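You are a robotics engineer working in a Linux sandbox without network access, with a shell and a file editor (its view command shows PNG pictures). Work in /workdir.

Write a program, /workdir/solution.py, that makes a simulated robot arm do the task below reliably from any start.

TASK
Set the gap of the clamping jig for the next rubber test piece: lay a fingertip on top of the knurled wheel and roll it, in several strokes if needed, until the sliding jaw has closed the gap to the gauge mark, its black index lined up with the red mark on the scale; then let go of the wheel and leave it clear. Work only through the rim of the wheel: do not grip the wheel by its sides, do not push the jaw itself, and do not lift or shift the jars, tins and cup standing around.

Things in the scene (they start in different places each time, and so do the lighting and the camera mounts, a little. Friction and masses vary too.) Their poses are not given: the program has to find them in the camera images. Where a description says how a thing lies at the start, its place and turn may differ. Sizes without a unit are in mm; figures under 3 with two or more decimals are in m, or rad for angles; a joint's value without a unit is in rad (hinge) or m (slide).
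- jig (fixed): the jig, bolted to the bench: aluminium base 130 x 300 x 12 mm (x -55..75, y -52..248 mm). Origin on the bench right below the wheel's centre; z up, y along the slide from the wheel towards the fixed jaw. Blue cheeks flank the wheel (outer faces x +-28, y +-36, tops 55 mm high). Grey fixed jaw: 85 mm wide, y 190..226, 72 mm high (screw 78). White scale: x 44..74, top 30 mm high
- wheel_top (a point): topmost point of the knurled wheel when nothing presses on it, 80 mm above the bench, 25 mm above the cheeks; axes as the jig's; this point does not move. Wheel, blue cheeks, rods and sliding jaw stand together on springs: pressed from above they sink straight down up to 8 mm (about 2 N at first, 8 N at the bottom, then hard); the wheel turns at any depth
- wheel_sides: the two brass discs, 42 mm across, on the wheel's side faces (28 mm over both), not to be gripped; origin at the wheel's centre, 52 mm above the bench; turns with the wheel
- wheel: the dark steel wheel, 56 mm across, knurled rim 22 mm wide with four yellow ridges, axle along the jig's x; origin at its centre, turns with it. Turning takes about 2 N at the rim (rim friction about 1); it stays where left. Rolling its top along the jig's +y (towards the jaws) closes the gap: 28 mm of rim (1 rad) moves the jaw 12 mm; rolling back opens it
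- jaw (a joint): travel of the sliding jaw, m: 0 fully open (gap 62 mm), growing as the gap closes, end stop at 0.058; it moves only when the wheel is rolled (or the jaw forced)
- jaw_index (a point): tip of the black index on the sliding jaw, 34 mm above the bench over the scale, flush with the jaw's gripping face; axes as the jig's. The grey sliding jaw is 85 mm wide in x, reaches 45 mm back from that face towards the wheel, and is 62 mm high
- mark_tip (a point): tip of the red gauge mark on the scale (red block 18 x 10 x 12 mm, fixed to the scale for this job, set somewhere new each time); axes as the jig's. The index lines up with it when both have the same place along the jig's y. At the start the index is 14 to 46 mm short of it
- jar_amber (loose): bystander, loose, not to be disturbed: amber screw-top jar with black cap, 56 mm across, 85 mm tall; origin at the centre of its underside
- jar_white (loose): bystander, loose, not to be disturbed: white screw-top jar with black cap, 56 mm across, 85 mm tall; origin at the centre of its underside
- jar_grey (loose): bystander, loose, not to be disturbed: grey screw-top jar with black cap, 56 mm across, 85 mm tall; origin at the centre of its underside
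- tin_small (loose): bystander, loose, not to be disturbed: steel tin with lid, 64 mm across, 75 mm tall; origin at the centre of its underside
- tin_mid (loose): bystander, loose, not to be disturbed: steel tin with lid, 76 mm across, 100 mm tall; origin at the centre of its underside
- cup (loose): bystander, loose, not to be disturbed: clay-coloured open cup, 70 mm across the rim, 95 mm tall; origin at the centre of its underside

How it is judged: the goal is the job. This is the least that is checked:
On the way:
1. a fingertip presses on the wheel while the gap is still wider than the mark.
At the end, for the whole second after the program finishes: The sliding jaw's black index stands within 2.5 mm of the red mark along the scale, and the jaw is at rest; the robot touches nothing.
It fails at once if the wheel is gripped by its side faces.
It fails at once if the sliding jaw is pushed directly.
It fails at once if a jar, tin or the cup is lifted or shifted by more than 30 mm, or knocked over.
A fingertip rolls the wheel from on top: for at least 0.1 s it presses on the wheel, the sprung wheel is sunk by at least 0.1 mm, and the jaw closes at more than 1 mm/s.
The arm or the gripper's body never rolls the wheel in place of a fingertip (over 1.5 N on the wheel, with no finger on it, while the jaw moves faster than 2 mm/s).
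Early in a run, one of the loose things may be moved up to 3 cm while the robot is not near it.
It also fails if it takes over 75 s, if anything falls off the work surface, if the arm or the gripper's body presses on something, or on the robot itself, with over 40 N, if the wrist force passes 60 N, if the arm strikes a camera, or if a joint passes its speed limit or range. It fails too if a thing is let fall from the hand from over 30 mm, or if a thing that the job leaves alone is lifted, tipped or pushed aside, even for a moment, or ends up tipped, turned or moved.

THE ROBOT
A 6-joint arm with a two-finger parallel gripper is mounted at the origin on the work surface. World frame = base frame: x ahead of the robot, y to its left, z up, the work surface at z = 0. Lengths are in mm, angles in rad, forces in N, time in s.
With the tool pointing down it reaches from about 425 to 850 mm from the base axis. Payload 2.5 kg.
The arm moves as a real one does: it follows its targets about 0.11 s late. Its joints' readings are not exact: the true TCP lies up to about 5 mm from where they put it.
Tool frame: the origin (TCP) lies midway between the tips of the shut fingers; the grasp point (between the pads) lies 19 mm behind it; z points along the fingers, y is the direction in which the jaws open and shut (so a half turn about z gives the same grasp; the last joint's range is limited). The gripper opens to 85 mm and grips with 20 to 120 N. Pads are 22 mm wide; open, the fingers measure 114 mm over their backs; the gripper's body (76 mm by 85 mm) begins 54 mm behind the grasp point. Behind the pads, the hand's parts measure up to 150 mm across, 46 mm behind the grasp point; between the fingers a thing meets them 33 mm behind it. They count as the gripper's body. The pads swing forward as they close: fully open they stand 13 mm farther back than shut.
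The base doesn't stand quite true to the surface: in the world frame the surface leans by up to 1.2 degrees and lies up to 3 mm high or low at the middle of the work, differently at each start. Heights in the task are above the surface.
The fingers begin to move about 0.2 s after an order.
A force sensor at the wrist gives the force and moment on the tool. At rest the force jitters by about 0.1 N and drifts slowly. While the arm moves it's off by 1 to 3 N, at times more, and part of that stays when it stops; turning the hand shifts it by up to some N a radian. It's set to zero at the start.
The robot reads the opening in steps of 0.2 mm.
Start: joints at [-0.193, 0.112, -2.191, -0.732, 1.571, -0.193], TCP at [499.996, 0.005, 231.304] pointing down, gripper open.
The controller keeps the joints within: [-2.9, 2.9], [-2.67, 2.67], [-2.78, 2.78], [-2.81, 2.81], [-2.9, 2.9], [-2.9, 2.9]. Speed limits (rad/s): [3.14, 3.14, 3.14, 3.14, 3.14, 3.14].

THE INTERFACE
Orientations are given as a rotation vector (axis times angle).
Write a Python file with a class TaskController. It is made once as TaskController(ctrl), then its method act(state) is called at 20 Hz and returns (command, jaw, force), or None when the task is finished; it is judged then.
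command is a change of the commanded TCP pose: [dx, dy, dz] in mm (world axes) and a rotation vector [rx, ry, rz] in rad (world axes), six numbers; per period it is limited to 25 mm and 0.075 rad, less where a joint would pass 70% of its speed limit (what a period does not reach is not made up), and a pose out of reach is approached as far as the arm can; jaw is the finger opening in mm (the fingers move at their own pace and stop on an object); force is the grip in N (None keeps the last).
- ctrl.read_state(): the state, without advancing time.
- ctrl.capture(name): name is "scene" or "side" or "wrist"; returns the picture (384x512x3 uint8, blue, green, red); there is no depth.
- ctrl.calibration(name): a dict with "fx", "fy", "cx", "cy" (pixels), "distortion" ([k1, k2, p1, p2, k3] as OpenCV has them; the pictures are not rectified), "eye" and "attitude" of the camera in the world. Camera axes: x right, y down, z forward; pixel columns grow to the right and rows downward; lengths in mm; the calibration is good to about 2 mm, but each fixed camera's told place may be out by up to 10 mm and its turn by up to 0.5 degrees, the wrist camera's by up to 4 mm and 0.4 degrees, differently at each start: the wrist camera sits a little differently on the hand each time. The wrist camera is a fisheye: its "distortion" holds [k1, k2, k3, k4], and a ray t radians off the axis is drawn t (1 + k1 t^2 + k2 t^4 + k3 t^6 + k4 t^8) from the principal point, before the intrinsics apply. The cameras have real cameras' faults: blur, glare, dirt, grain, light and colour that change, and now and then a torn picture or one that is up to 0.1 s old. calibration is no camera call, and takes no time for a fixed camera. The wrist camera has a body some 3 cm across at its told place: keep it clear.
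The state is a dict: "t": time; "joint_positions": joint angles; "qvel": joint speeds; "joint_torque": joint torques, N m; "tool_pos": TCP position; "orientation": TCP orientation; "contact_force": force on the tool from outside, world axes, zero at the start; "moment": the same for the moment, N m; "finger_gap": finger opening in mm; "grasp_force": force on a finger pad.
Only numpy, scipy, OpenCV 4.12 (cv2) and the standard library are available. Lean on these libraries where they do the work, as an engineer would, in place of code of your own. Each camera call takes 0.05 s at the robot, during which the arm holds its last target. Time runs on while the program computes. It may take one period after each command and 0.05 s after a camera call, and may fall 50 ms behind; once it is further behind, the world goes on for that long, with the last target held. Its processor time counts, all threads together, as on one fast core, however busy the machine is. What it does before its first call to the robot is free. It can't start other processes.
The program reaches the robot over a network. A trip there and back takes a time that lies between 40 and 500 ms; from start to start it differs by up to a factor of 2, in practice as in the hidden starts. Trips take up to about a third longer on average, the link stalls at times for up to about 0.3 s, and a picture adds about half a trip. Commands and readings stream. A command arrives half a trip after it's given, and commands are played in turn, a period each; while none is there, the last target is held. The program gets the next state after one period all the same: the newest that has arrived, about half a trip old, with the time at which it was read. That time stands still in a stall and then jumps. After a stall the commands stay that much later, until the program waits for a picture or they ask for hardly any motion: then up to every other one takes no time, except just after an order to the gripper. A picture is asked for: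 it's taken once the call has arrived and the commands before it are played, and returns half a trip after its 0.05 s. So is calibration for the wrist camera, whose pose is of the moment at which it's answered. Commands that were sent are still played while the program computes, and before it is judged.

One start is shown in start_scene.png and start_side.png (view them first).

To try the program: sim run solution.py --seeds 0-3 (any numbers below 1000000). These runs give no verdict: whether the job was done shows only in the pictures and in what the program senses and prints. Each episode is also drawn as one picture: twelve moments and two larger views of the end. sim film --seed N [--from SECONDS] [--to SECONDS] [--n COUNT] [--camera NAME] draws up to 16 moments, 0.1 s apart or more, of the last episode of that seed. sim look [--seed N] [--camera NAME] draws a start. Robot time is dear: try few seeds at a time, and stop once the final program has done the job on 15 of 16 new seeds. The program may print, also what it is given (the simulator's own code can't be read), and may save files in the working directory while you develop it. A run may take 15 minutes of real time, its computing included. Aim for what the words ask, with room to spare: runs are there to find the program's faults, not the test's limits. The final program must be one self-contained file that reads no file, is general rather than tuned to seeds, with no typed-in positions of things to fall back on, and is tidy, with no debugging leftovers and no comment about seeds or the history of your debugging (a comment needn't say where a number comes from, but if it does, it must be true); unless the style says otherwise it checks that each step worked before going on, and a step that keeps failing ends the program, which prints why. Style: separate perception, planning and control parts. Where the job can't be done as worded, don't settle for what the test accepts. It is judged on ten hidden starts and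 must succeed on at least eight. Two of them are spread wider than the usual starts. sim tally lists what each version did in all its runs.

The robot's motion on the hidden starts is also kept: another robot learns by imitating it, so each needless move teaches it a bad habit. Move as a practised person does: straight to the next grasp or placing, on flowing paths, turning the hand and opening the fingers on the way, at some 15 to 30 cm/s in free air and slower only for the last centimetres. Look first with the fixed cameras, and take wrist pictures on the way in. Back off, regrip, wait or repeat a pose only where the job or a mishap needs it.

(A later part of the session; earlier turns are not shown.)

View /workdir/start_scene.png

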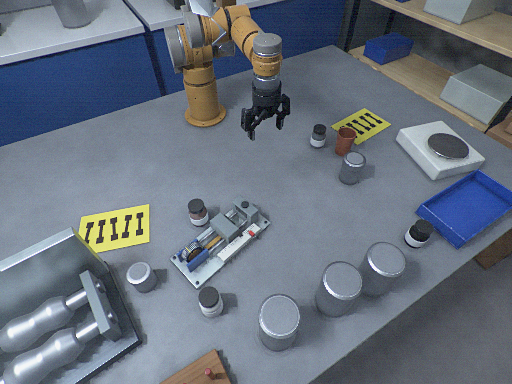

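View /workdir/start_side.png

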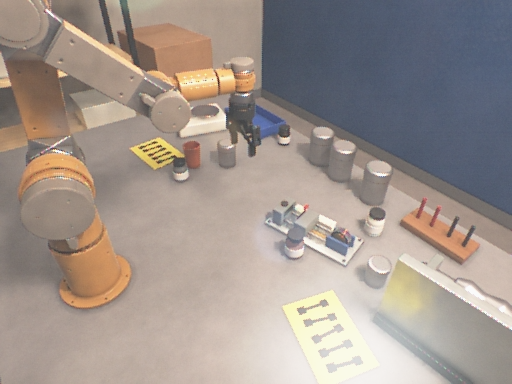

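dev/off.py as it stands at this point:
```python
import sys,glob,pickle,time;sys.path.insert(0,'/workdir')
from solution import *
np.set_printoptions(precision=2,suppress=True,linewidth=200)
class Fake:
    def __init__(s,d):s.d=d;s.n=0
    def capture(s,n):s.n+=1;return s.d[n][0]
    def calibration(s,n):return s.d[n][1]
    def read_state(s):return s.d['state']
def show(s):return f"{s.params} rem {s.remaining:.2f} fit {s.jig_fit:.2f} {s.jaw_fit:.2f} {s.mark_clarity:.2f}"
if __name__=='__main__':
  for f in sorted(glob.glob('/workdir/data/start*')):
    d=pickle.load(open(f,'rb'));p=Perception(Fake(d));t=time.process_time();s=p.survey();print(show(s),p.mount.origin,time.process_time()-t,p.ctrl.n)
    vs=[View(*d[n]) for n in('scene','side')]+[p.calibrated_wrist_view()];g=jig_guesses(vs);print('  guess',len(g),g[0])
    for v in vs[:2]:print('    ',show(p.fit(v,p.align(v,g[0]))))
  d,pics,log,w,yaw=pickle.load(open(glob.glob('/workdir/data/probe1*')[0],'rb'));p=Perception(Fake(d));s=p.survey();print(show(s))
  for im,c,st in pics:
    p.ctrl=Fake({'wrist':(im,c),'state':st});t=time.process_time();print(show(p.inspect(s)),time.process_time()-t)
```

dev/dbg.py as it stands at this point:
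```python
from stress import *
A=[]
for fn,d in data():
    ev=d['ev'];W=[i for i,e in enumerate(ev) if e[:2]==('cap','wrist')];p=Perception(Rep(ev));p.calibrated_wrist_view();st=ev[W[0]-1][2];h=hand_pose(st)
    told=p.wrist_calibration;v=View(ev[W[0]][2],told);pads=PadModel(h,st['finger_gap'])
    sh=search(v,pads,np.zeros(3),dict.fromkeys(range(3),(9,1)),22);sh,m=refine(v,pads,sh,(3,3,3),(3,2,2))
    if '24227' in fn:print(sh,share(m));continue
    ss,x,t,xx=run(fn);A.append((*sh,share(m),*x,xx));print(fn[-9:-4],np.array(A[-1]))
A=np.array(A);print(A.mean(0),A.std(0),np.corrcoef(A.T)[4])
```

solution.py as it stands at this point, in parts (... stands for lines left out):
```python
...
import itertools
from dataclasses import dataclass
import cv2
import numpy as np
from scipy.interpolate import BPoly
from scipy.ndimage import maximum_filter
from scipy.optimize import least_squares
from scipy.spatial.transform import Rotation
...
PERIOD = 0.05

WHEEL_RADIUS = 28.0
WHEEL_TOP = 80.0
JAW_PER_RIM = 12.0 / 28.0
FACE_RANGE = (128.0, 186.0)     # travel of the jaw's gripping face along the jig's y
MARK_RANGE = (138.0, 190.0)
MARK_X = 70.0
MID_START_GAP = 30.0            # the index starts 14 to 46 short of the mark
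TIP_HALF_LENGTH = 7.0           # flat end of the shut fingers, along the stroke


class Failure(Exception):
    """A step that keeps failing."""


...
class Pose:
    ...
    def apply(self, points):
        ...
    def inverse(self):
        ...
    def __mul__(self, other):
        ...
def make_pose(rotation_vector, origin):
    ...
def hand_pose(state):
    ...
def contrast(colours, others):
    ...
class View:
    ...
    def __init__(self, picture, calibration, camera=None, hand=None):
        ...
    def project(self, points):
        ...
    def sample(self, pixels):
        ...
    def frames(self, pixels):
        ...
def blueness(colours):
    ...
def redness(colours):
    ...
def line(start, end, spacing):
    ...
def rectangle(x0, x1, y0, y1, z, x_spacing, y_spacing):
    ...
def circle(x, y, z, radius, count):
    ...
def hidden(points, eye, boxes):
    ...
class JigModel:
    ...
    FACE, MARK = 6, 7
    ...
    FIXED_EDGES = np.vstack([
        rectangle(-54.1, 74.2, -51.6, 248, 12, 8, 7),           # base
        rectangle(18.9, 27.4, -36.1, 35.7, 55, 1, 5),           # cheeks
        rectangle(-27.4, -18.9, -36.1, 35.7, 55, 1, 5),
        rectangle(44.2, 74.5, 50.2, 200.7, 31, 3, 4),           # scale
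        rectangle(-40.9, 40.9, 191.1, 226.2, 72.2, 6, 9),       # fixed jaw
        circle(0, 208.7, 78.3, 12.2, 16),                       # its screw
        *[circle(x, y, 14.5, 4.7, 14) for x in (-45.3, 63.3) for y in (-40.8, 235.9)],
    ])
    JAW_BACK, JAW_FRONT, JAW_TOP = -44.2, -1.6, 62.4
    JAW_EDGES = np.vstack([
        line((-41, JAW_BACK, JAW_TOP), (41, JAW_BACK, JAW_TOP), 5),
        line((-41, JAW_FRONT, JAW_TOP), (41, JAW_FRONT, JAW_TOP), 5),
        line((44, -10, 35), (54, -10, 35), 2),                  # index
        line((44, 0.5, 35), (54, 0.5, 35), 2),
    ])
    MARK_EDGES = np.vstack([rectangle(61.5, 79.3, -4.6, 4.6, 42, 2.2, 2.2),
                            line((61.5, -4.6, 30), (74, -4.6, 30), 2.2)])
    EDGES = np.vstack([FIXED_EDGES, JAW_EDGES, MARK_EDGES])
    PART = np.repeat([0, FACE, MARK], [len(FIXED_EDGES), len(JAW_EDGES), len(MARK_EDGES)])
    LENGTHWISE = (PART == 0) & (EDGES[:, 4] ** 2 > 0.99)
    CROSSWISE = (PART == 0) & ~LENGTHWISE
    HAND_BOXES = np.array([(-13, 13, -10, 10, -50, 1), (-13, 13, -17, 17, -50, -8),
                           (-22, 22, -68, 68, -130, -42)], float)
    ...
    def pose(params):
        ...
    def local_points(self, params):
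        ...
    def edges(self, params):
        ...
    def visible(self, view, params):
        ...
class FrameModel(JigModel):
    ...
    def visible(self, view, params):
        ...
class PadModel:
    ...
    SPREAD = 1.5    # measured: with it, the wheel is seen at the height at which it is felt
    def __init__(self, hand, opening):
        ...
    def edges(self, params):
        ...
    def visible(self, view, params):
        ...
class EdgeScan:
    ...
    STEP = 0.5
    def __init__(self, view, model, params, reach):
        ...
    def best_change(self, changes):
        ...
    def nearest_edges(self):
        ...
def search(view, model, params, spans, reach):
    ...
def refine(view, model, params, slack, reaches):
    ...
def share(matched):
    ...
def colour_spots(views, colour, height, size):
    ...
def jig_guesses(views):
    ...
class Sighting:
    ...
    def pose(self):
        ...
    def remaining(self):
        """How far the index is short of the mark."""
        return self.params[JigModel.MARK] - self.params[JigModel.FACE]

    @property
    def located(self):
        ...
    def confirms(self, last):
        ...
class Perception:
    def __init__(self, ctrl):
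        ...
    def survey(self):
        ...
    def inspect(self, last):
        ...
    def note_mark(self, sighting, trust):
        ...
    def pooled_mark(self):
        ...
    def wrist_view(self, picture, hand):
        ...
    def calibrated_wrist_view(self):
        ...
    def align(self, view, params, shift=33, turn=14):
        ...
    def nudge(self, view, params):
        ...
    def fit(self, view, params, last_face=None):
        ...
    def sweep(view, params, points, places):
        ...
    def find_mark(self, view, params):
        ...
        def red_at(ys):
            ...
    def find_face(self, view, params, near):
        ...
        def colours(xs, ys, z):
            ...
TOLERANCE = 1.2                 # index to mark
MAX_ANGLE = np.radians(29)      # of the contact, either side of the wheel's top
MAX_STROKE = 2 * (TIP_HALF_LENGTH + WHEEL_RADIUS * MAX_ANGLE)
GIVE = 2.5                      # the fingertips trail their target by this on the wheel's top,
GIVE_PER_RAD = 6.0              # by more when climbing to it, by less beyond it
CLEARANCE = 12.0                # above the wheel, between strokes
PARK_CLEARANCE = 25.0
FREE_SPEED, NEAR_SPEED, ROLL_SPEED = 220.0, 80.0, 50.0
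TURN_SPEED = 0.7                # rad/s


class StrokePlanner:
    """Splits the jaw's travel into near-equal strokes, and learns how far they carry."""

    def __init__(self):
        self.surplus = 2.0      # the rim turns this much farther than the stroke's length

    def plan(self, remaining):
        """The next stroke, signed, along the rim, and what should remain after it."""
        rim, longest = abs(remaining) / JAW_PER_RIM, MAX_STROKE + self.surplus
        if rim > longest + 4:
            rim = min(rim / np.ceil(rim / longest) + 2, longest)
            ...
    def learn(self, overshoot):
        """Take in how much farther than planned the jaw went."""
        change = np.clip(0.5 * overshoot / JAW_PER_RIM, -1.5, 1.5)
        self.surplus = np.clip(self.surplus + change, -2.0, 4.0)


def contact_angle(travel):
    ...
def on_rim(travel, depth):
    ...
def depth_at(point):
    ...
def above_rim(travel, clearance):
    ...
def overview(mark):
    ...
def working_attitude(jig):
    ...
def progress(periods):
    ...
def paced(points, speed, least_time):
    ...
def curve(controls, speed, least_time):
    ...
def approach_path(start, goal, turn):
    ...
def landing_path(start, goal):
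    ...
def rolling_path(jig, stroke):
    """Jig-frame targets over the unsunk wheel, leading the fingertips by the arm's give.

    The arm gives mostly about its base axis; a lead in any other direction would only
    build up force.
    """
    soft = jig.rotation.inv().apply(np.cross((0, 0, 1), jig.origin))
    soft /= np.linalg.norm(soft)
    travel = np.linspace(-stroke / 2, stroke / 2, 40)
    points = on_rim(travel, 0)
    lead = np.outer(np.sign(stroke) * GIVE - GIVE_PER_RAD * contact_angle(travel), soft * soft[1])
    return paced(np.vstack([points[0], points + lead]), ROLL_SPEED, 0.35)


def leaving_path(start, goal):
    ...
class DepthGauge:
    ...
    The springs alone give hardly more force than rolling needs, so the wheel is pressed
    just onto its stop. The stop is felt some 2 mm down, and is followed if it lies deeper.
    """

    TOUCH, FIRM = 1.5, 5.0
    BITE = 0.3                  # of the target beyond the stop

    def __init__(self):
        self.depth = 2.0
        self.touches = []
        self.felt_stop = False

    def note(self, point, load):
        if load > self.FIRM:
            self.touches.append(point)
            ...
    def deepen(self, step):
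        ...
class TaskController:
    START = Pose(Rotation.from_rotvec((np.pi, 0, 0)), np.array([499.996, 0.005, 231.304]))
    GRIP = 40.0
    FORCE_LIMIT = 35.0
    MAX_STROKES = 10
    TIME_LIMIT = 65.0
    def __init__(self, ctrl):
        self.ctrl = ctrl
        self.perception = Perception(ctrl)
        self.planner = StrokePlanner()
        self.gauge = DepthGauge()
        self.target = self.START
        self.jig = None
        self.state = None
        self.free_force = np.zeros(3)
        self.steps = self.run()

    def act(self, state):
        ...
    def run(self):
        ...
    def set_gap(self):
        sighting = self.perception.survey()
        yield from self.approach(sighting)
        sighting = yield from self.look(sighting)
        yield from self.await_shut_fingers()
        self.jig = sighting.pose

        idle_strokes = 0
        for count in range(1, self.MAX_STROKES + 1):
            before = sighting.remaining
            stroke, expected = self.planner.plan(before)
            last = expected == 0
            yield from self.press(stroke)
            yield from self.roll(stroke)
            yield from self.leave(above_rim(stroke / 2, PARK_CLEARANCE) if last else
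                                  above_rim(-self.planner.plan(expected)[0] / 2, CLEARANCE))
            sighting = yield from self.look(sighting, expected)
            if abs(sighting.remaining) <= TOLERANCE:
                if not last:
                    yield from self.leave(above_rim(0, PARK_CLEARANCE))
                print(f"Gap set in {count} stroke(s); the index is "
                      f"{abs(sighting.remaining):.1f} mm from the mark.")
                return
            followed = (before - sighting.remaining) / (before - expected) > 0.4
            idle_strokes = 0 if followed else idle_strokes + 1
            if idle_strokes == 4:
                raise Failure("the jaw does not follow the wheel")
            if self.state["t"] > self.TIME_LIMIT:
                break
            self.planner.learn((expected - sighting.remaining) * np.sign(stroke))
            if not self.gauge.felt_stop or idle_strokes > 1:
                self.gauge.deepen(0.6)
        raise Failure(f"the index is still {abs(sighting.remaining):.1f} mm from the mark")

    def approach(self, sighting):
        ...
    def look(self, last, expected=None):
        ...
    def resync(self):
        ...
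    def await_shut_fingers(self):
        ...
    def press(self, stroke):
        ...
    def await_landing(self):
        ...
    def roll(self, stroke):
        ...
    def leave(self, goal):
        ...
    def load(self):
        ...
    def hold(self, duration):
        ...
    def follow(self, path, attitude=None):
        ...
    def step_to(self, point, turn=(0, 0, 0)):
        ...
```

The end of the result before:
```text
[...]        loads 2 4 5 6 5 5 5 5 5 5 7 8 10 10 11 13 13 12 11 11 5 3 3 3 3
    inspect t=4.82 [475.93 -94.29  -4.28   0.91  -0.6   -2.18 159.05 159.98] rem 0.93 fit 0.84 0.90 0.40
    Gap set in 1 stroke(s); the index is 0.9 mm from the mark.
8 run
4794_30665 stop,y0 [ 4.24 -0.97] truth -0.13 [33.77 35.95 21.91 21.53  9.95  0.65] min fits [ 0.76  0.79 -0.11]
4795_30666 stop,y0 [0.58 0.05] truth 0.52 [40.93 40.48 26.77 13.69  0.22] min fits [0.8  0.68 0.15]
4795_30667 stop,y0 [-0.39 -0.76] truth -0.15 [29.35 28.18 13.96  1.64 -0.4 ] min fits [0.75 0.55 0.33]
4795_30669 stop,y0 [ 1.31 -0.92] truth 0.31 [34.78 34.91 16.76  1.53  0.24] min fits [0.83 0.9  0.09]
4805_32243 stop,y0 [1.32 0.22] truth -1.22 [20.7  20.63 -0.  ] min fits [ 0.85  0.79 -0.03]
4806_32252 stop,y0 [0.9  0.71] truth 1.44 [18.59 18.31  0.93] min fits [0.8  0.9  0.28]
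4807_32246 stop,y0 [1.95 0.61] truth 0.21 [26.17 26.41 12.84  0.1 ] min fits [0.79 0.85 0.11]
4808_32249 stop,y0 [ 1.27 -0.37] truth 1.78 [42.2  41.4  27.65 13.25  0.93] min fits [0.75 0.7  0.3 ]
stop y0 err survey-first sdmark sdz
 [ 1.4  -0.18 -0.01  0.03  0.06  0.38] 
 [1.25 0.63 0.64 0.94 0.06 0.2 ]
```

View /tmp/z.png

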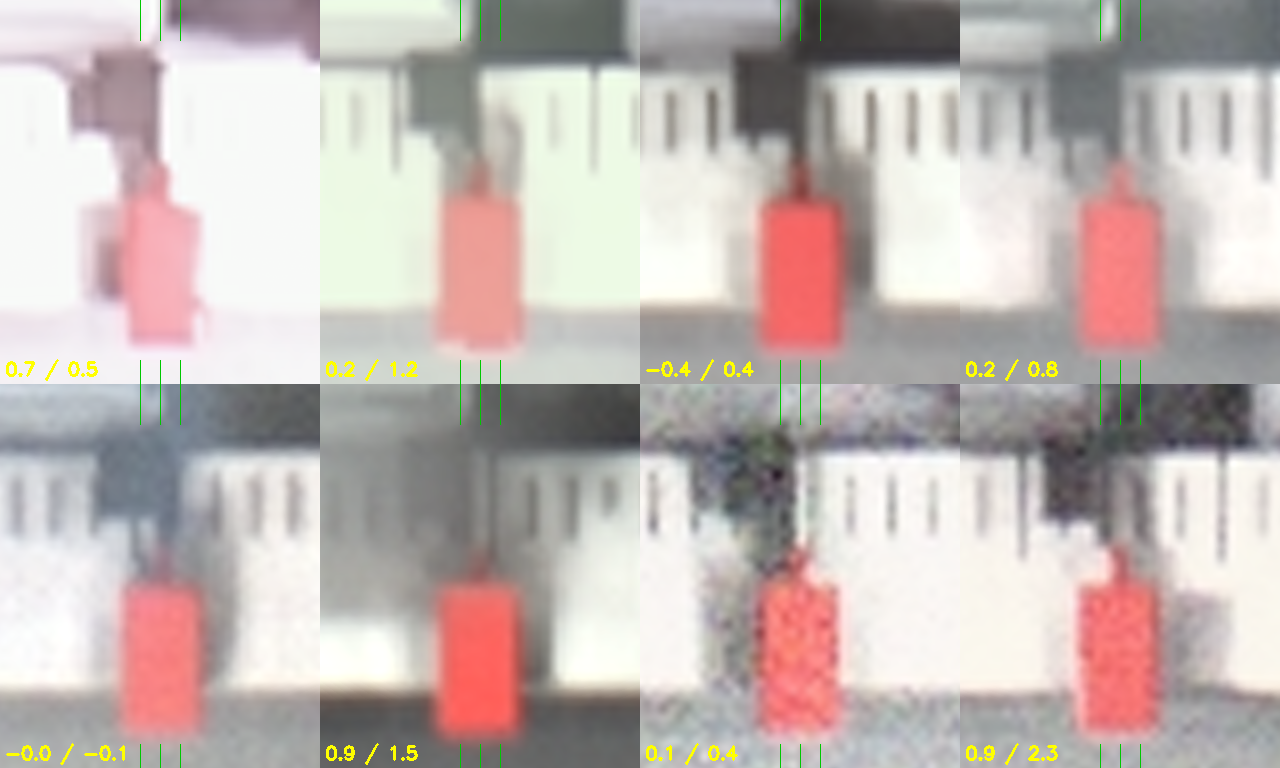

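```bash
cd /workdir/dev; cat > dbg.py <<'E'
from off import *
A=[]
for fn in sorted(glob.glob('/workdir/data/old/run_14[23]*')+glob.glob('/workdir/data/run_*')):
    if int(fn.split('run_')[1][:5])<14280 or '30665' in fn:continue
    d=pickle.load(open(fn,'rb'));S_=d['seen']
    if len(S_)<3:continue
    J=JigModel.pose(S_[1]);I=J.inverse();soft=J.rotation.inv().apply(np.cross((0,0,1),J.origin));soft/=np.linalg.norm(soft)
    L=d['log'];k=1
    for i in range(1,len(L)):
        if L[i][2]=='roll' and L[i-1][2]=='press':
            y=I.apply(L[i-1][1])[1];s=-2*np.sign(y)*(min(abs(y),7)+28*np.arcsin(max(abs(y)-7,0)/28))
            j=next(j for j in range(i,len(L)) if L[j][2]=='look');last=I.apply(L[j][1])[2]>100
            got=(S_[k+1][6]-S_[k][6])*28/12;A.append((s,soft[0],k==1,last,(got-s)*np.sign(s)));k+=1
A=np.array(A);long=abs(A[:,0])>15
print(A[~long]);B=A[long]
for cols in([1],[1,3],[1,2,3]):
    X=np.c_[np.ones(len(B)),B[:,cols]];c=np.linalg.lstsq(X,B[:,4],rcond=None)[0];print(cols,c,np.std(B[:,4]-X@c),np.std(B[:,4]))
C=B[B[:,3]==1];print(C[C[:,1].argsort()][:,[0,1,4]].T);c=np.polyfit(C[:,1],C[:,4],1);print(c,np.std(C[:,4]-np.polyval(c,C[:,1])))
E
python3 dbg.py
```

```text
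[[-3.85 -0.3   0.    1.    2.27]
 [-4.22  0.03  0.    1.    4.42]
 [ 4.27  0.03  0.    1.    2.45]
 [ 4.36  0.16  0.    1.    0.92]
 [ 4.18  0.37  0.    1.    0.78]
 [ 3.25  0.51  0.    1.   -0.07]]
[1] [ 0.71 -2.97] 1.4583604055657249 1.6712607590081412
[1, 3] [ 0.68 -2.97  0.06] 1.4580304647719795 1.6712607590081412
[1, 2, 3] [-0.06 -3.07  1.05  0.57] 1.383859217497326 1.6712607590081412
[[46.14 38.22 28.99 28.92 27.5  34.88 28.41 30.41 28.53 32.06 37.56 30.32 40.73 28.93 28.59 31.43 40.9  37.28]
 [-0.42 -0.36 -0.33 -0.32 -0.3  -0.28 -0.13 -0.1  -0.04  0.    0.03  0.14  0.16  0.16  0.35  0.37  0.37  0.51]
 [ 2.01  2.6   3.18  1.67  4.17  1.26  1.88  1.11  1.15 -0.53  5.11 -1.58  0.36 -2.85 -1.78 -2.38  0.19 -1.65]]
[-5.53  0.72] 1.5413719750585897
```

```bash
cd /workdir; python3 - <<'E'
s=open('solution.py').read()
def rep(a,b):
    global s
    assert s.count(a)==1,a
    s=s.replace(a,b)
def between(a,b,new):
    global s
    i=s.index(a);j=s.index(b,i) if b else len(s);s=s[:i]+new+s[j:]
rep("""class StrokePlanner:""",'''def soft_direction(jig):
    """The arm gives mostly about its base axis: that direction, in the jig's frame."""
    direction = jig.rotation.inv().apply(np.cross((0, 0, 1), jig.origin))
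    return direction / np.linalg.norm(direction)


class StrokePlanner:''')
rep("""    def __init__(self):
        self.surplus = 2.0      # the rim turns this much farther than the stroke's length
""","""    def __init__(self, jig):
        # The rim turns this much farther than the stroke's length. On a skew slide the
        # pressing force helps or hinders, as it swings the arm in its soft direction.
        soft = soft_direction(jig)
        self.surplus = 0.9 - 5.0 * soft[0] * soft[1]
""")
rep("np.clip(0.5 * overshoot / JAW_PER_RIM, -1.5, 1.5)","np.clip(0.35 * overshoot / JAW_PER_RIM, -1.5, 1.5)")
rep("change, -2.0, 4.0)","change, -3.0, 4.0)")
between('''    """Jig-frame targets over the unsunk''',"    travel = np.linspace(-stroke",'''    """Jig-frame targets over the unsunk wheel, leading the fingertips by the arm's give.

    A lead in any but the soft direction would only build up force.
    """
    soft = soft_direction(jig)
''')
rep("        self.planner = StrokePlanner()\n","        self.planner = None\n")
rep("        sighting = self.perception.survey()\n","        sighting = self.perception.survey()\n        self.planner = StrokePlanner(sighting.pose)\n")
rep("- self.params[JigModel.FACE]\n\n    @property\n    def located","- self.params[JigModel.FACE] + INDEX_SETBACK\n\n    @property\n    def located")
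rep("MARK_X = 70.0\n","MARK_X = 70.0\nINDEX_SETBACK = 0.4             # aim between the jaw's face and the middle of the index's blade\n")
open('solution.py','w').write(s)
E
cat solution.py; awk 'length>100' solution.py
```

```text
"""Set the jig's gap by rolling its knurled wheel with the shut fingertips.

Perception  finds the jig by its blue cheeks and red mark, then fits an edge model of
            it to the pictures; the fit also tells where the jaw and the mark stand.
Planning    splits the remaining travel into strokes and shapes the fingertip's paths.
Control     plays the paths, feels the wheel, and checks every stroke in a picture.

Lengths are in mm, forces in N, times in s.
"""
import itertools
from dataclasses import dataclass

import cv2
import numpy as np
from scipy.interpolate import BPoly
from scipy.ndimage import maximum_filter
from scipy.optimize import least_squares
from scipy.spatial.transform import Rotation

cv2.setNumThreads(1)

PERIOD = 0.05

WHEEL_RADIUS = 28.0
WHEEL_TOP = 80.0
JAW_PER_RIM = 12.0 / 28.0
FACE_RANGE = (128.0, 186.0)     # travel of the jaw's gripping face along the jig's y
MARK_RANGE = (138.0, 190.0)
MARK_X = 70.0
INDEX_SETBACK = 0.4             # aim between the jaw's face and the middle of the index's blade
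MID_START_GAP = 30.0            # the index starts 14 to 46 short of the mark
TIP_HALF_LENGTH = 7.0           # flat end of the shut fingers, along the stroke


class Failure(Exception):
    """A step that keeps failing."""


@dataclass(frozen=True)
class Pose:
    rotation: Rotation
    origin: np.ndarray

    def apply(self, points):
        return self.rotation.apply(points) + self.origin

    def inverse(self):
        rotation = self.rotation.inv()
        return Pose(rotation, -rotation.apply(self.origin))

    def __mul__(self, other):
        return Pose(self.rotation * other.rotation, self.apply(other.origin))


def make_pose(rotation_vector, origin):
    return Pose(Rotation.from_rotvec(np.array(rotation_vector)), np.array(origin, float))


def hand_pose(state):
    return make_pose(state["orientation"], state["tool_pos"])


# ============================================================================ perception

def contrast(colours, others):
    return np.linalg.norm((colours - others) * np.float32([0.5, 0.8, 0.5]), axis=-1)


class View:
    """A picture, balanced so that the bench reads 1, and the camera that took it.

    white is the colour at which it burns out, faint the least contrast that is not grain.
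    """

    def __init__(self, picture, calibration, camera=None, hand=None):
        bench = np.median(picture[64:256:4, 96:416:4].reshape(-1, 3), axis=0)
        self.white = np.float32(255 / np.maximum(bench, 1))
        self.image = picture * (self.white / 255)
        middle = cv2.blur(self.image[64:256, 96:416], (1, 3))
        self.faint = max(2.5 * np.median(contrast(middle[::2, 2:], middle[::2, :-2])), 0.012)
        self.matrix = np.array([[calibration["fx"], 0, calibration["cx"]],
                                [0, calibration["fy"], calibration["cy"]],
                                [0, 0, 1.0]])
        self.distortion = np.array(calibration["distortion"], float)
        self.camera = camera or make_pose(calibration["attitude"], calibration["eye"])
        self.hand = hand

    def project(self, points):
        local = self.camera.inverse().apply(points)
        local[:, 2] = np.maximum(local[:, 2], 1.0)
        lens = cv2.fisheye if len(self.distortion) == 4 else cv2
        pixels, _ = lens.projectPoints(local[:, None], np.zeros(3), np.zeros(3),
                                       self.matrix, self.distortion)
        return pixels[:, 0]

    def sample(self, pixels):
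        """Colours at a rows x columns array of pixel positions."""
        return cv2.remap(self.image, pixels.astype(np.float32), None, cv2.INTER_LINEAR,
                         borderMode=cv2.BORDER_REPLICATE)

    def frames(self, pixels):
        return ((pixels > 4) & (pixels < np.array(self.image.shape[1::-1]) - 5)).all(axis=1)


def blueness(colours):
    blue, green, red = np.moveaxis(colours, -1, 0)
    return np.clip((blue - 0.3 * green - 0.7 * red) / (colours.mean(axis=-1) + 0.25), 0, 1)


def redness(colours):
    blue, green, red = np.moveaxis(colours, -1, 0)
    return np.clip((red - np.maximum(blue, green)) / (colours.mean(axis=-1) + 0.25), 0, 1)


# Edge models are arrays of samples, each a point and the edge's direction there.

def line(start, end, spacing):
    start, end = np.array(start, float), np.array(end, float)
    length = np.linalg.norm(end - start)
    points = np.linspace(start, end, max(int(length / spacing), 2) + 2)[1:-1]
    return np.hstack([points, np.tile((end - start) / length, (len(points), 1))])


def rectangle(x0, x1, y0, y1, z, x_spacing, y_spacing):
    return np.vstack([line((x0, y, z), (x1, y, z), x_spacing) for y in (y0, y1)]
                     + [line((x, y0, z), (x, y1, z), y_spacing) for x in (x0, x1)])


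def circle(x, y, z, radius, count):
    angle = np.linspace(0, 2 * np.pi, count, endpoint=False)
    cos, sin = np.cos(angle), np.sin(angle)
    return np.c_[x + radius * cos, y + radius * sin, np.full(count, z), -sin, cos, 0 * sin]


def hidden(points, eye, boxes):
    """Which points lie behind one of the boxes (x0, x1, y0, y1, z0, z1), seen from eye."""
    rays = eye - points
    rays = rays / np.linalg.norm(rays, axis=1, keepdims=True) + 1e-9
    starts = (points + 1.5 * rays)[:, None]
    low = (boxes[:, 0::2] + 0.3 - starts) / rays[:, None]
    high = (boxes[:, 1::2] - 0.3 - starts) / rays[:, None]
    enter, leave = np.minimum(low, high).max(axis=2), np.maximum(low, high).min(axis=2)
    return (leave > np.maximum(enter, 0)).any(axis=1)


class JigModel:
    """The jig's edges. Parameters: origin, two tilts and yaw (degrees), jaw face, mark."""

    FACE, MARK = 6, 7
    # Edges as they show in pictures, where bevels and blur shift them by up to a mm or two.
    FIXED_EDGES = np.vstack([
        rectangle(-54.1, 74.2, -51.6, 248, 12, 8, 7),           # base
        rectangle(18.9, 27.4, -36.1, 35.7, 55, 1, 5),           # cheeks
        rectangle(-27.4, -18.9, -36.1, 35.7, 55, 1, 5),
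        rectangle(44.2, 74.5, 50.2, 200.7, 31, 3, 4),           # scale
        rectangle(-40.9, 40.9, 191.1, 226.2, 72.2, 6, 9),       # fixed jaw
        circle(0, 208.7, 78.3, 12.2, 16),                       # its screw
        *[circle(x, y, 14.5, 4.7, 14) for x in (-45.3, 63.3) for y in (-40.8, 235.9)],
    ])
    JAW_BACK, JAW_FRONT, JAW_TOP = -44.2, -1.6, 62.4
    JAW_EDGES = np.vstack([
        line((-41, JAW_BACK, JAW_TOP), (41, JAW_BACK, JAW_TOP), 5),
        line((-41, JAW_FRONT, JAW_TOP), (41, JAW_FRONT, JAW_TOP), 5),
        line((44, -10, 35), (54, -10, 35), 2),                  # index
        line((44, 0.5, 35), (54, 0.5, 35), 2),
    ])
    MARK_EDGES = np.vstack([rectangle(61.5, 79.3, -4.6, 4.6, 42, 2.2, 2.2),
                            line((61.5, -4.6, 30), (74, -4.6, 30), 2.2)])
    EDGES = np.vstack([FIXED_EDGES, JAW_EDGES, MARK_EDGES])
    PART = np.repeat([0, FACE, MARK], [len(FIXED_EDGES), len(JAW_EDGES), len(MARK_EDGES)])
    LENGTHWISE = (PART == 0) & (EDGES[:, 4] ** 2 > 0.99)
    CROSSWISE = (PART == 0) & ~LENGTHWISE
    HAND_BOXES = np.array([(-13, 13, -10, 10, -50, 1), (-13, 13, -17, 17, -50, -8),
                           (-22, 22, -68, 68, -130, -42)], float)

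    @staticmethod
    def pose(params):
        return Pose(Rotation.from_euler("xyz", params[3:6], degrees=True), params[:3])

    def local_points(self, params):
        points = self.EDGES[:, :3].copy()
        for part in (self.FACE, self.MARK):
            points[self.PART == part, 1] += params[part]
        return points

    def edges(self, params):
        pose = self.pose(params)
        return pose.apply(self.local_points(params)), pose.rotation.apply(self.EDGES[:, 3:])

    def visible(self, view, params):
        face, mark = params[self.FACE], params[self.MARK]
        boxes = np.array([(19, 28, -36, 35, 12, 55), (-28, -19, -36, 35, 12, 55),
                          (-14, 14, -27, 27, 24, 68), (-11, 11, -18, 18, 24, 80),
                          (44, 74, 50, 200, 12, 30), (-42.5, 42.5, 190, 226, 12, 72),
                          (-42.5, 42.5, face - 45, face, 16, 62),
                          (61.5, 79, mark - 4.5, mark + 4.5, 30, 42)])
        pose, points, eye = self.pose(params), self.local_points(params), view.camera.origin
        covered = hidden(points, pose.inverse().apply(eye), boxes)
        if view.hand is not None:
            to_hand = view.hand.inverse()
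            covered |= hidden((to_hand * pose).apply(points), to_hand.apply(eye),
                              self.HAND_BOXES)
        return ~covered


class FrameModel(JigModel):
    """Only the jig's fixed edges, for use while the jaw's place is not yet known."""

    def visible(self, view, params):
        return super().visible(view, params) & (self.PART == 0)


class PadModel:
    """Edges of the two wide-open pads. Parameters: their shift in the hand's frame."""

    SPREAD = 1.5    # measured: with it, the wheel is seen at the height at which it is felt

    def __init__(self, hand, opening):
        self.hand = hand
        tip, inner = -13.0, opening / 2 + self.SPREAD
        outer = inner + 7.3
        self.samples = np.vstack([edge for s in (-1, 1) for edge in (
            line((11, s * inner, tip), (-11, s * inner, tip), 1.5),
            line((11, s * inner, tip), (11, s * outer, tip), 0.8),
            line((11, s * outer, tip), (11, s * outer, tip - 9), 1.5),
            line((-11, s * inner, tip), (-11, s * inner, tip - 28), 2.0))])

    def edges(self, params):
        return (self.hand.apply(self.samples[:, :3] + params),
                self.hand.rotation.apply(self.samples[:, 3:]))

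    def visible(self, view, params):
        return np.ones(len(self.samples), bool)


class EdgeScan:
    """Contrast along the normal of each visible model edge, out to reach pixels."""

    STEP = 0.5

    def __init__(self, view, model, params, reach):
        points, directions = model.edges(params)
        pixels = view.project(points)
        self.used = model.visible(view, params) & view.frames(pixels)
        if self.used.sum() < 30:
            self.used[:] = True
        points, directions, pixels = points[self.used], directions[self.used], pixels[self.used]
        along = view.project(points + 0.5 * directions) - pixels
        along /= np.linalg.norm(along, axis=1, keepdims=True) + 1e-9
        normal = along[:, ::-1] * (-1, 1)

        nudged = [model.edges(params + 0.1 * unit)[0][self.used] for unit in np.eye(len(params))]
        motion = view.project(np.vstack(nudged)).reshape(len(params), -1, 2) - pixels
        self.jacobian = (motion * normal).sum(axis=2).T / 0.1

        offsets = np.arange(-reach - 1, reach + 1.01, self.STEP)
        across = pixels[:, None] + offsets[:, None] * normal[:, None]
        colours = sum(view.sample(across + k * along[:, None]) for k in (-1, 0, 1)) / 3
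        self.contrast = contrast(colours[:, 4:], colours[:, :-4])
        self.burnt = (colours > 0.92 * view.white).all(axis=(1, 2))
        self.faint = view.faint
        self.offsets = offsets[2:-2]
        self.reach = reach

    def best_change(self, changes):
        """The parameter change, among those offered, that lays the model on most edges."""
        support = self.contrast / (self.contrast + 0.08 + 2 * self.faint)
        shifts = changes.astype(np.float32) @ self.jacobian.T.astype(np.float32)
        columns = (shifts + self.reach) / self.STEP
        rows = np.broadcast_to(np.arange(len(support), dtype=np.float32), columns.shape)
        scores = cv2.remap(support, columns, rows, cv2.INTER_NEAREST).sum(axis=1)
        remoteness = (shifts ** 2).sum(axis=1) / self.reach ** 2
        return changes[(scores - 0.15 * remoteness).argmax()]

    def nearest_edges(self):
        """Offset of the strongest nearby edge at each sample, and whether there is one."""
        weighted = self.contrast * np.exp(-0.5 * (self.offsets / self.reach) ** 2)
        peak = weighted[:, 1:-1].argmax(axis=1) + 1
        before, at, after = (self.contrast[np.arange(len(peak)), peak + k] for k in (-1, 0, 1))
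        fraction = 0.5 * (before - after) / np.minimum(before - 2 * at + after, -1e-6)
        found = (at > self.faint) & (abs(fraction) < 1.5)
        return self.offsets[peak] + self.STEP * np.clip(fraction, -1.5, 1.5), found


def search(view, model, params, spans, reach):
    """Try a grid of changes; spans maps a parameter's index to (half range, step)."""
    axes = [np.arange(-half, half + step / 2, step) for half, step in spans.values()]
    grid = np.stack(np.meshgrid(*axes), axis=-1).reshape(-1, len(axes))
    changes = np.zeros((len(grid), len(params)))
    changes[:, list(spans)] = grid
    return params + EdgeScan(view, model, params, reach).best_change(changes)


def refine(view, model, params, slack, reaches):
    """Robust fit to the nearest edges, each parameter held loosely within its slack.

    Returns the parameters and, per sample, 1 on an edge, 0 off it, nan hidden or burnt out.
    """
    start, hold = params, np.diag(1 / np.array(slack, float))
    for reach in reaches:
        scan = EdgeScan(view, model, params, reach)
        offsets, found = scan.nearest_edges()
        matrix = np.vstack([scan.jacobian[found], hold])
        wanted = np.r_[offsets[found], hold @ (start - params)]
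        change = least_squares(lambda x: matrix @ x - wanted, np.zeros(len(params)),
                               jac=lambda x: matrix.copy(), loss="soft_l1", f_scale=reach / 6,
                               x_scale="jac", ftol=1e-3, max_nfev=12).x
        params = params + change
    matched = np.full(len(scan.used), np.nan)
    on_edge = found & (abs(offsets - scan.jacobian @ change) < 1.0)
    matched[scan.used] = np.where(scan.burnt & ~on_edge, np.nan, on_edge)
    return params, matched


def share(matched):
    """Share of the samples in sight that lie on an edge; 0 if most are out of sight."""
    seen = ~np.isnan(matched)
    return matched[seen].mean() if seen.mean() > 0.3 else 0.0


def colour_spots(views, colour, height, size):
    """(strength, place) of spots of a colour and size on which the cameras agree."""
    low, high, cell = np.array([250.0, -550.0]), np.array([950.0, 550.0]), 4
    xs, ys = (np.arange(a, b + 1, 5 * cell) for a, b in zip(low, high))
    nodes = np.array([(x, y, height) for x in xs for y in ys])
    fine = np.float32(np.dstack(np.meshgrid(np.arange(0, len(ys) - 1, 0.2),
                                            np.arange(0, len(xs) - 1, 0.2))))
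    maps = []
    for view in views:
        pixels = np.float32(view.project(nodes)).reshape(len(xs), len(ys), 2)
        plan = colour(view.sample(cv2.remap(pixels, fine, None, cv2.INTER_LINEAR)))
        width = int(size / cell) // 2 * 2 + 1
        spots = cv2.morphologyEx(plan, cv2.MORPH_TOPHAT, np.ones((width, width), np.uint8))
        blur, wider = (cv2.GaussianBlur(image, (0, 0), k * (8 + size / 6) / cell)
                       for image, k in ((spots, 1), (plan, 3)))
        maps.append(np.maximum(blur - 1.5 * wider, 0))
< truncated lines 337-496 >
... - eye[1]) / (eye[2] - 36)
        half = 5 + 6 * abs(lean)

        def red_at(ys):
            points = list(itertools.product((64, 67, 70, 73), ys, (36,)))
            return np.sqrt(redness(self.sweep(view, params, points, places)) + 0.01).mean(axis=1)

        inside, flanks = red_at(np.linspace(1 - half, half - 1, 9)), red_at((-half - 2, half + 2))
        best = (inside - 0.5 * flanks).argmax()
        return places[best], inside[best] ** 2 - flanks[best] ** 2 - 0.04 - 0.12 * abs(lean)

    def find_face(self, view, params, near):
        """Where the jaw's two top edges and the dark index show best together."""
        places = np.arange(max(near - 26, FACE_RANGE[0] - 3), min(near + 26, FACE_RANGE[1] + 3), 0.5)

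        def colours(xs, ys, z):
            return self.sweep(view, params, list(itertools.product(xs, ys, (z,))), places)

        score = np.zeros(len(places))
        xs = np.linspace(-36, 36, 9)
        for y in (JigModel.JAW_BACK, JigModel.JAW_FRONT):
            step = contrast(*(colours(xs, (y + side,), JigModel.JAW_TOP) for side in (-1.5, 1.5)))
            score += (step / (step + 4 * view.faint)).mean(axis=1)
        index = colours((49, 52, 54), (-8, -5, -2), 34).mean(axis=(1, 2))
        return places[(score + 2 * (1 - index / np.median(index))).argmax()]


# ============================================================================== planning

TOLERANCE = 1.2                 # index to mark
MAX_ANGLE = np.radians(29)      # of the contact, either side of the wheel's top
MAX_STROKE = 2 * (TIP_HALF_LENGTH + WHEEL_RADIUS * MAX_ANGLE)
GIVE = 2.5                      # the fingertips trail their target by this on the wheel's top,
GIVE_PER_RAD = 6.0              # by more when climbing to it, by less beyond it
CLEARANCE = 12.0                # above the wheel, between strokes
PARK_CLEARANCE = 25.0
FREE_SPEED, NEAR_SPEED, ROLL_SPEED = 220.0, 80.0, 50.0
TURN_SPEED = 0.7                # rad/s


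def soft_direction(jig):
    """The arm gives mostly about its base axis: that direction, in the jig's frame."""
    direction = jig.rotation.inv().apply(np.cross((0, 0, 1), jig.origin))
    return direction / np.linalg.norm(direction)


class StrokePlanner:
    """Splits the jaw's travel into near-equal strokes, and learns how far they carry."""

    def __init__(self, jig):
        # The rim turns this much farther than the stroke's length. On a skew slide the
        # pressing force helps or hinders, as it swings the arm in its soft direction.
        soft = soft_direction(jig)
        self.surplus = 0.9 - 5.0 * soft[0] * soft[1]

    def plan(self, remaining):
        """The next stroke, signed, along the rim, and what should remain after it."""
        rim, longest = abs(remaining) / JAW_PER_RIM, MAX_STROKE + self.surplus
        if rim > longest + 4:
            rim = min(rim / np.ceil(rim / longest) + 2, longest)
            remaining_after = remaining - np.copysign(rim * JAW_PER_RIM, remaining)
        else:
            remaining_after = 0.0
        return np.copysign(max(rim - self.surplus, 0.3), remaining), remaining_after

    def learn(self, overshoot):
        """Take in how much farther than planned the jaw went."""
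        change = np.clip(0.35 * overshoot / JAW_PER_RIM, -1.5, 1.5)
        self.surplus = np.clip(self.surplus + change, -3.0, 4.0)


def contact_angle(travel):
    """The flat fingertip passes level over the top; either side, its edge rides the rim."""
    return (travel - np.clip(travel, -TIP_HALF_LENGTH, TIP_HALF_LENGTH)) / WHEEL_RADIUS


def on_rim(travel, depth):
    """Jig-frame TCP, travel along the rim from the wheel's top, the wheel sunk by depth."""
    angle = contact_angle(travel)
    return np.stack([0 * angle, travel + WHEEL_RADIUS * (np.sin(angle) - angle),
                     WHEEL_TOP - WHEEL_RADIUS * (1 - np.cos(angle)) - depth], axis=-1)


def depth_at(point):
    """How far the wheel is sunk with the TCP at this jig-frame point."""
    beside = np.clip(abs(point[1]) - TIP_HALF_LENGTH, 0, WHEEL_RADIUS)
    return WHEEL_TOP - WHEEL_RADIUS + np.sqrt(WHEEL_RADIUS ** 2 - beside ** 2) - point[2]


def above_rim(travel, clearance):
    return np.array([0, on_rim(travel, 0)[1], WHEEL_TOP + clearance])


def overview(mark):
    """Jig-frame TCP that puts the wrist camera right above the mark."""
    return np.array([-10.0, mark + 10, 125.0])


def working_attitude(jig):
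    """Pointing down, the fingers in line with the slide, the camera over the scale."""
    across = jig.rotation.apply((1, 0, 0))
    return Rotation.from_euler("xz", (np.pi, np.arctan2(across[1], across[0])))


def progress(periods):
    """Share of a move done after each period, from rest to rest."""
    time = np.linspace(0, 1, periods + 1)[1:]
    return time ** 2 * (3 - 2 * time)


def paced(points, speed, least_time):
    """Points, one a period, along a polyline covered at this mean speed."""
    covered = np.r_[0, np.linalg.norm(np.diff(points, axis=0), axis=1).cumsum()]
    steps = covered[-1] * progress(int(np.ceil(max(covered[-1] / speed, least_time) / PERIOD)))
    return np.column_stack([np.interp(steps, covered, axis) for axis in points.T])


def curve(controls, speed, least_time):
    """Paced points along the Bezier curve with these control points."""
    return paced(BPoly(np.array(controls)[:, None], (0, 1))(np.linspace(0, 1, 60)),
                 speed, least_time)


def approach_path(start, goal, turn):
    """Through free air, arriving from above."""
    over_goal = goal + (0, 0, 0.5 * max(start[2] - goal[2], 0))
    return curve([start, over_goal, goal], FREE_SPEED, max(turn / TURN_SPEED, 0.85))


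def landing_path(start, goal):
    """Onto the wheel, the last stretch straight down so that it does not turn."""
    over_goal = np.r_[goal[:2], start[2]]
    return curve([start, over_goal, over_goal, goal], 0.6 * NEAR_SPEED, 0.2)


def rolling_path(jig, stroke):
    """Jig-frame targets over the unsunk wheel, leading the fingertips by the arm's give.

    A lead in any but the soft direction would only build up force.
    """
    soft = soft_direction(jig)
    travel = np.linspace(-stroke / 2, stroke / 2, 40)
    points = on_rim(travel, 0)
    lead = np.outer(np.sign(stroke) * GIVE - GIVE_PER_RAD * contact_angle(travel), soft * soft[1])
    return paced(np.vstack([points[0], points + lead]), ROLL_SPEED, 0.35)


def leaving_path(start, goal):
    """Straight up off the wheel, then over to the goal."""
    return curve([start, np.r_[start[:2], goal[2]], goal], NEAR_SPEED, 0.4)


# =============================================================================== control

class DepthGauge:
    """Learns how deep to press from where the fingertips stand while they press firmly.

    The springs alone give hardly more force than rolling needs, so the wheel is pressed
    just onto its stop. The stop is felt some 2 mm down, and is followed if it lies deeper.
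    """

    TOUCH, FIRM = 1.5, 5.0
    BITE = 0.3                  # of the target beyond the stop

    def __init__(self):
        self.depth = 2.0
        self.touches = []
        self.felt_stop = False

    def note(self, point, load):
        if load > self.FIRM:
            self.touches.append(point)
            on_top = [touch for touch in self.touches if abs(touch[1]) < TIP_HALF_LENGTH + 3]
            self.depth = np.median([depth_at(touch) for touch in (on_top or self.touches)[-10:]])
            self.depth += self.BITE
            self.felt_stop = True

    def deepen(self, step):
        self.touches.clear()
        self.depth += step


class TaskController:
    START = Pose(Rotation.from_rotvec((np.pi, 0, 0)), np.array([499.996, 0.005, 231.304]))
    GRIP = 40.0
    FORCE_LIMIT = 35.0
    MAX_STROKES = 10
    TIME_LIMIT = 65.0

    def __init__(self, ctrl):
        self.ctrl = ctrl
        self.perception = Perception(ctrl)
        self.planner = None
        self.gauge = DepthGauge()
        self.target = self.START
        self.jig = None
        self.state = None
        self.free_force = np.zeros(3)
        self.steps = self.run()

    def act(self, state):
        self.state = state
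        if self.jig is not None:
            self.gauge.note(self.jig.inverse().apply(np.array(state["tool_pos"])), self.load()[2])
        command = next(self.steps, None)
        return None if command is None else (command, 0.0, self.GRIP)

    def run(self):
        try:
            yield from self.set_gap()
        except Failure as failure:
            print(f"Stopped: {failure}.")
            if self.jig is not None:
                start = self.target.origin
                yield from self.follow(leaving_path(start, start + (0, 0, PARK_CLEARANCE)))
                yield from self.hold(0.2)

    def set_gap(self):
        sighting = self.perception.survey()
        self.planner = StrokePlanner(sighting.pose)
        yield from self.approach(sighting)
        sighting = yield from self.look(sighting)
        yield from self.await_shut_fingers()
        self.jig = sighting.pose

        idle_strokes = 0
        for count in range(1, self.MAX_STROKES + 1):
            before = sighting.remaining
            stroke, expected = self.planner.plan(before)
            last = expected == 0
            yield from self.press(stroke)
            yield from self.roll(stroke)
            yield from self.leave(above_rim(stroke / 2, PARK_CLEARANCE) if last else
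                                  above_rim(-self.planner.plan(expected)[0] / 2, CLEARANCE))
            sighting = yield from self.look(sighting, expected)
            if abs(sighting.remaining) <= TOLERANCE:
                if not last:
                    yield from self.leave(above_rim(0, PARK_CLEARANCE))
                print(f"Gap set in {count} stroke(s); the index is "
                      f"{abs(sighting.remaining):.1f} mm from the mark.")
                return
            followed = (before - sighting.remaining) / (before - expected) > 0.4
            idle_strokes = 0 if followed else idle_strokes + 1
            if idle_strokes == 4:
                raise Failure("the jaw does not follow the wheel")
            if self.state["t"] > self.TIME_LIMIT:
                break
            self.planner.learn((expected - sighting.remaining) * np.sign(stroke))
            if not self.gauge.felt_stop or idle_strokes > 1:
                self.gauge.deepen(0.6)
        raise Failure(f"the index is still {abs(sighting.remaining):.1f} mm from the mark")

    def approach(self, sighting):
        attitude = working_attitude(sighting.pose)
        turn = (attitude * self.target.rotation.inv()).magnitude()
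        stroke, _ = self.planner.plan(abs(sighting.remaining))
        goal = sighting.pose.apply(above_rim(-stroke / 2, PARK_CLEARANCE))
        yield from self.follow(approach_path(self.target.origin, goal, turn), attitude)

    def look(self, last, expected=None):
        """Measure with the hand at rest; a surprising reading gets a second picture."""
        yield from self.hold(0.2)
        sighting = self.perception.inspect(last)
        if sighting is None:
            goal = last.pose.apply(overview(last.params[JigModel.MARK]))
            yield from self.follow(leaving_path(self.target.origin, goal))
            yield from self.hold(0.2)
            sighting = self.perception.inspect(last)
        if sighting is None:
            raise Failure("the jaw and the mark cannot be made out in the wrist pictures")
        if expected is not None and abs(sighting.remaining - expected) > 4:
            sighting = self.perception.inspect(sighting) or sighting
        self.state = self.ctrl.read_state()
        self.free_force = np.array(self.state["contact_force"])
        self.resync()
        return sighting

    def resync(self):
        """Commands the arm could not follow are lost: if it rests elsewhere, go on from there."""
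        hand = hand_pose(self.state)
        resting = np.abs(self.state["qvel"]).max() < 0.02
        if resting and np.linalg.norm(hand.origin - self.target.origin) > 3:
            self.target = hand

    def await_shut_fingers(self):
        for _ in range(round(2.0 / PERIOD)):
            if self.state["finger_gap"] < 3:
                return
            yield np.zeros(6)
        raise Failure("the fingers did not shut")

    def press(self, stroke):
        """Lay the fingertips on the wheel; while its depth is unproven, wait to feel it."""
        proven = bool(self.gauge.touches)
        self.gauge.felt_stop = False
        for _ in range(5):
            goal = self.jig.apply(on_rim(-stroke / 2, self.gauge.depth))
            yield from self.follow(landing_path(self.target.origin, goal),
                                   working_attitude(self.jig))
            if proven:
                return
            yield from self.await_landing()
            if self.gauge.felt_stop:
                return
            if self.load()[2] > self.gauge.TOUCH:
                self.gauge.deepen(0.7)
                return
            self.gauge.deepen(2.0)
        raise Failure("the wheel was not felt under the fingertips")

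    def await_landing(self):
        """Hold until the readings, which come late, show a firm touch or the move's end."""
        arrived = 0
        for _ in range(round(1.5 / PERIOD)):
            arrived += self.state["tool_pos"][2] - self.target.origin[2] < 0.7
            if self.gauge.felt_stop or arrived > 1:
                return
            yield np.zeros(6)

    def roll(self, stroke):
        """Roll the wheel, easing to the gauge's latest depth on the way."""
        depth = depth_at(self.jig.inverse().apply(self.target.origin))
        for point in rolling_path(self.jig, stroke):
            if np.linalg.norm(self.load()) > self.FORCE_LIMIT:
                return
            depth += np.clip(self.gauge.depth - depth, -0.6, 0.3)
            yield self.step_to(self.jig.apply(point - (0, 0, depth)))

    def leave(self, goal):
        yield from self.follow(leaving_path(self.target.origin, self.jig.apply(goal)))

    def load(self):
        return self.state["contact_force"] - self.free_force

    def hold(self, duration):
        for _ in range(round(duration / PERIOD)):
            yield np.zeros(6)

    def follow(self, path, attitude=None):
        """Commands that take the TCP along the path, turning to the attitude on the way."""
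        turn = np.zeros(3)
        if attitude is not None:
            turn = (attitude * self.target.rotation.inv()).as_rotvec()
        for point, part in zip(path, np.diff(progress(len(path)), prepend=0)):
            yield self.step_to(point, part * turn)

    def step_to(self, point, turn=(0, 0, 0)):
        command = np.r_[point - self.target.origin, turn]
        self.target = Pose(Rotation.from_rotvec(turn) * self.target.rotation, point)
        return command
        places = np.arange(max(near - 26, FACE_RANGE[0] - 3), min(near + 26, FACE_RANGE[1] + 3), 0.5)
```

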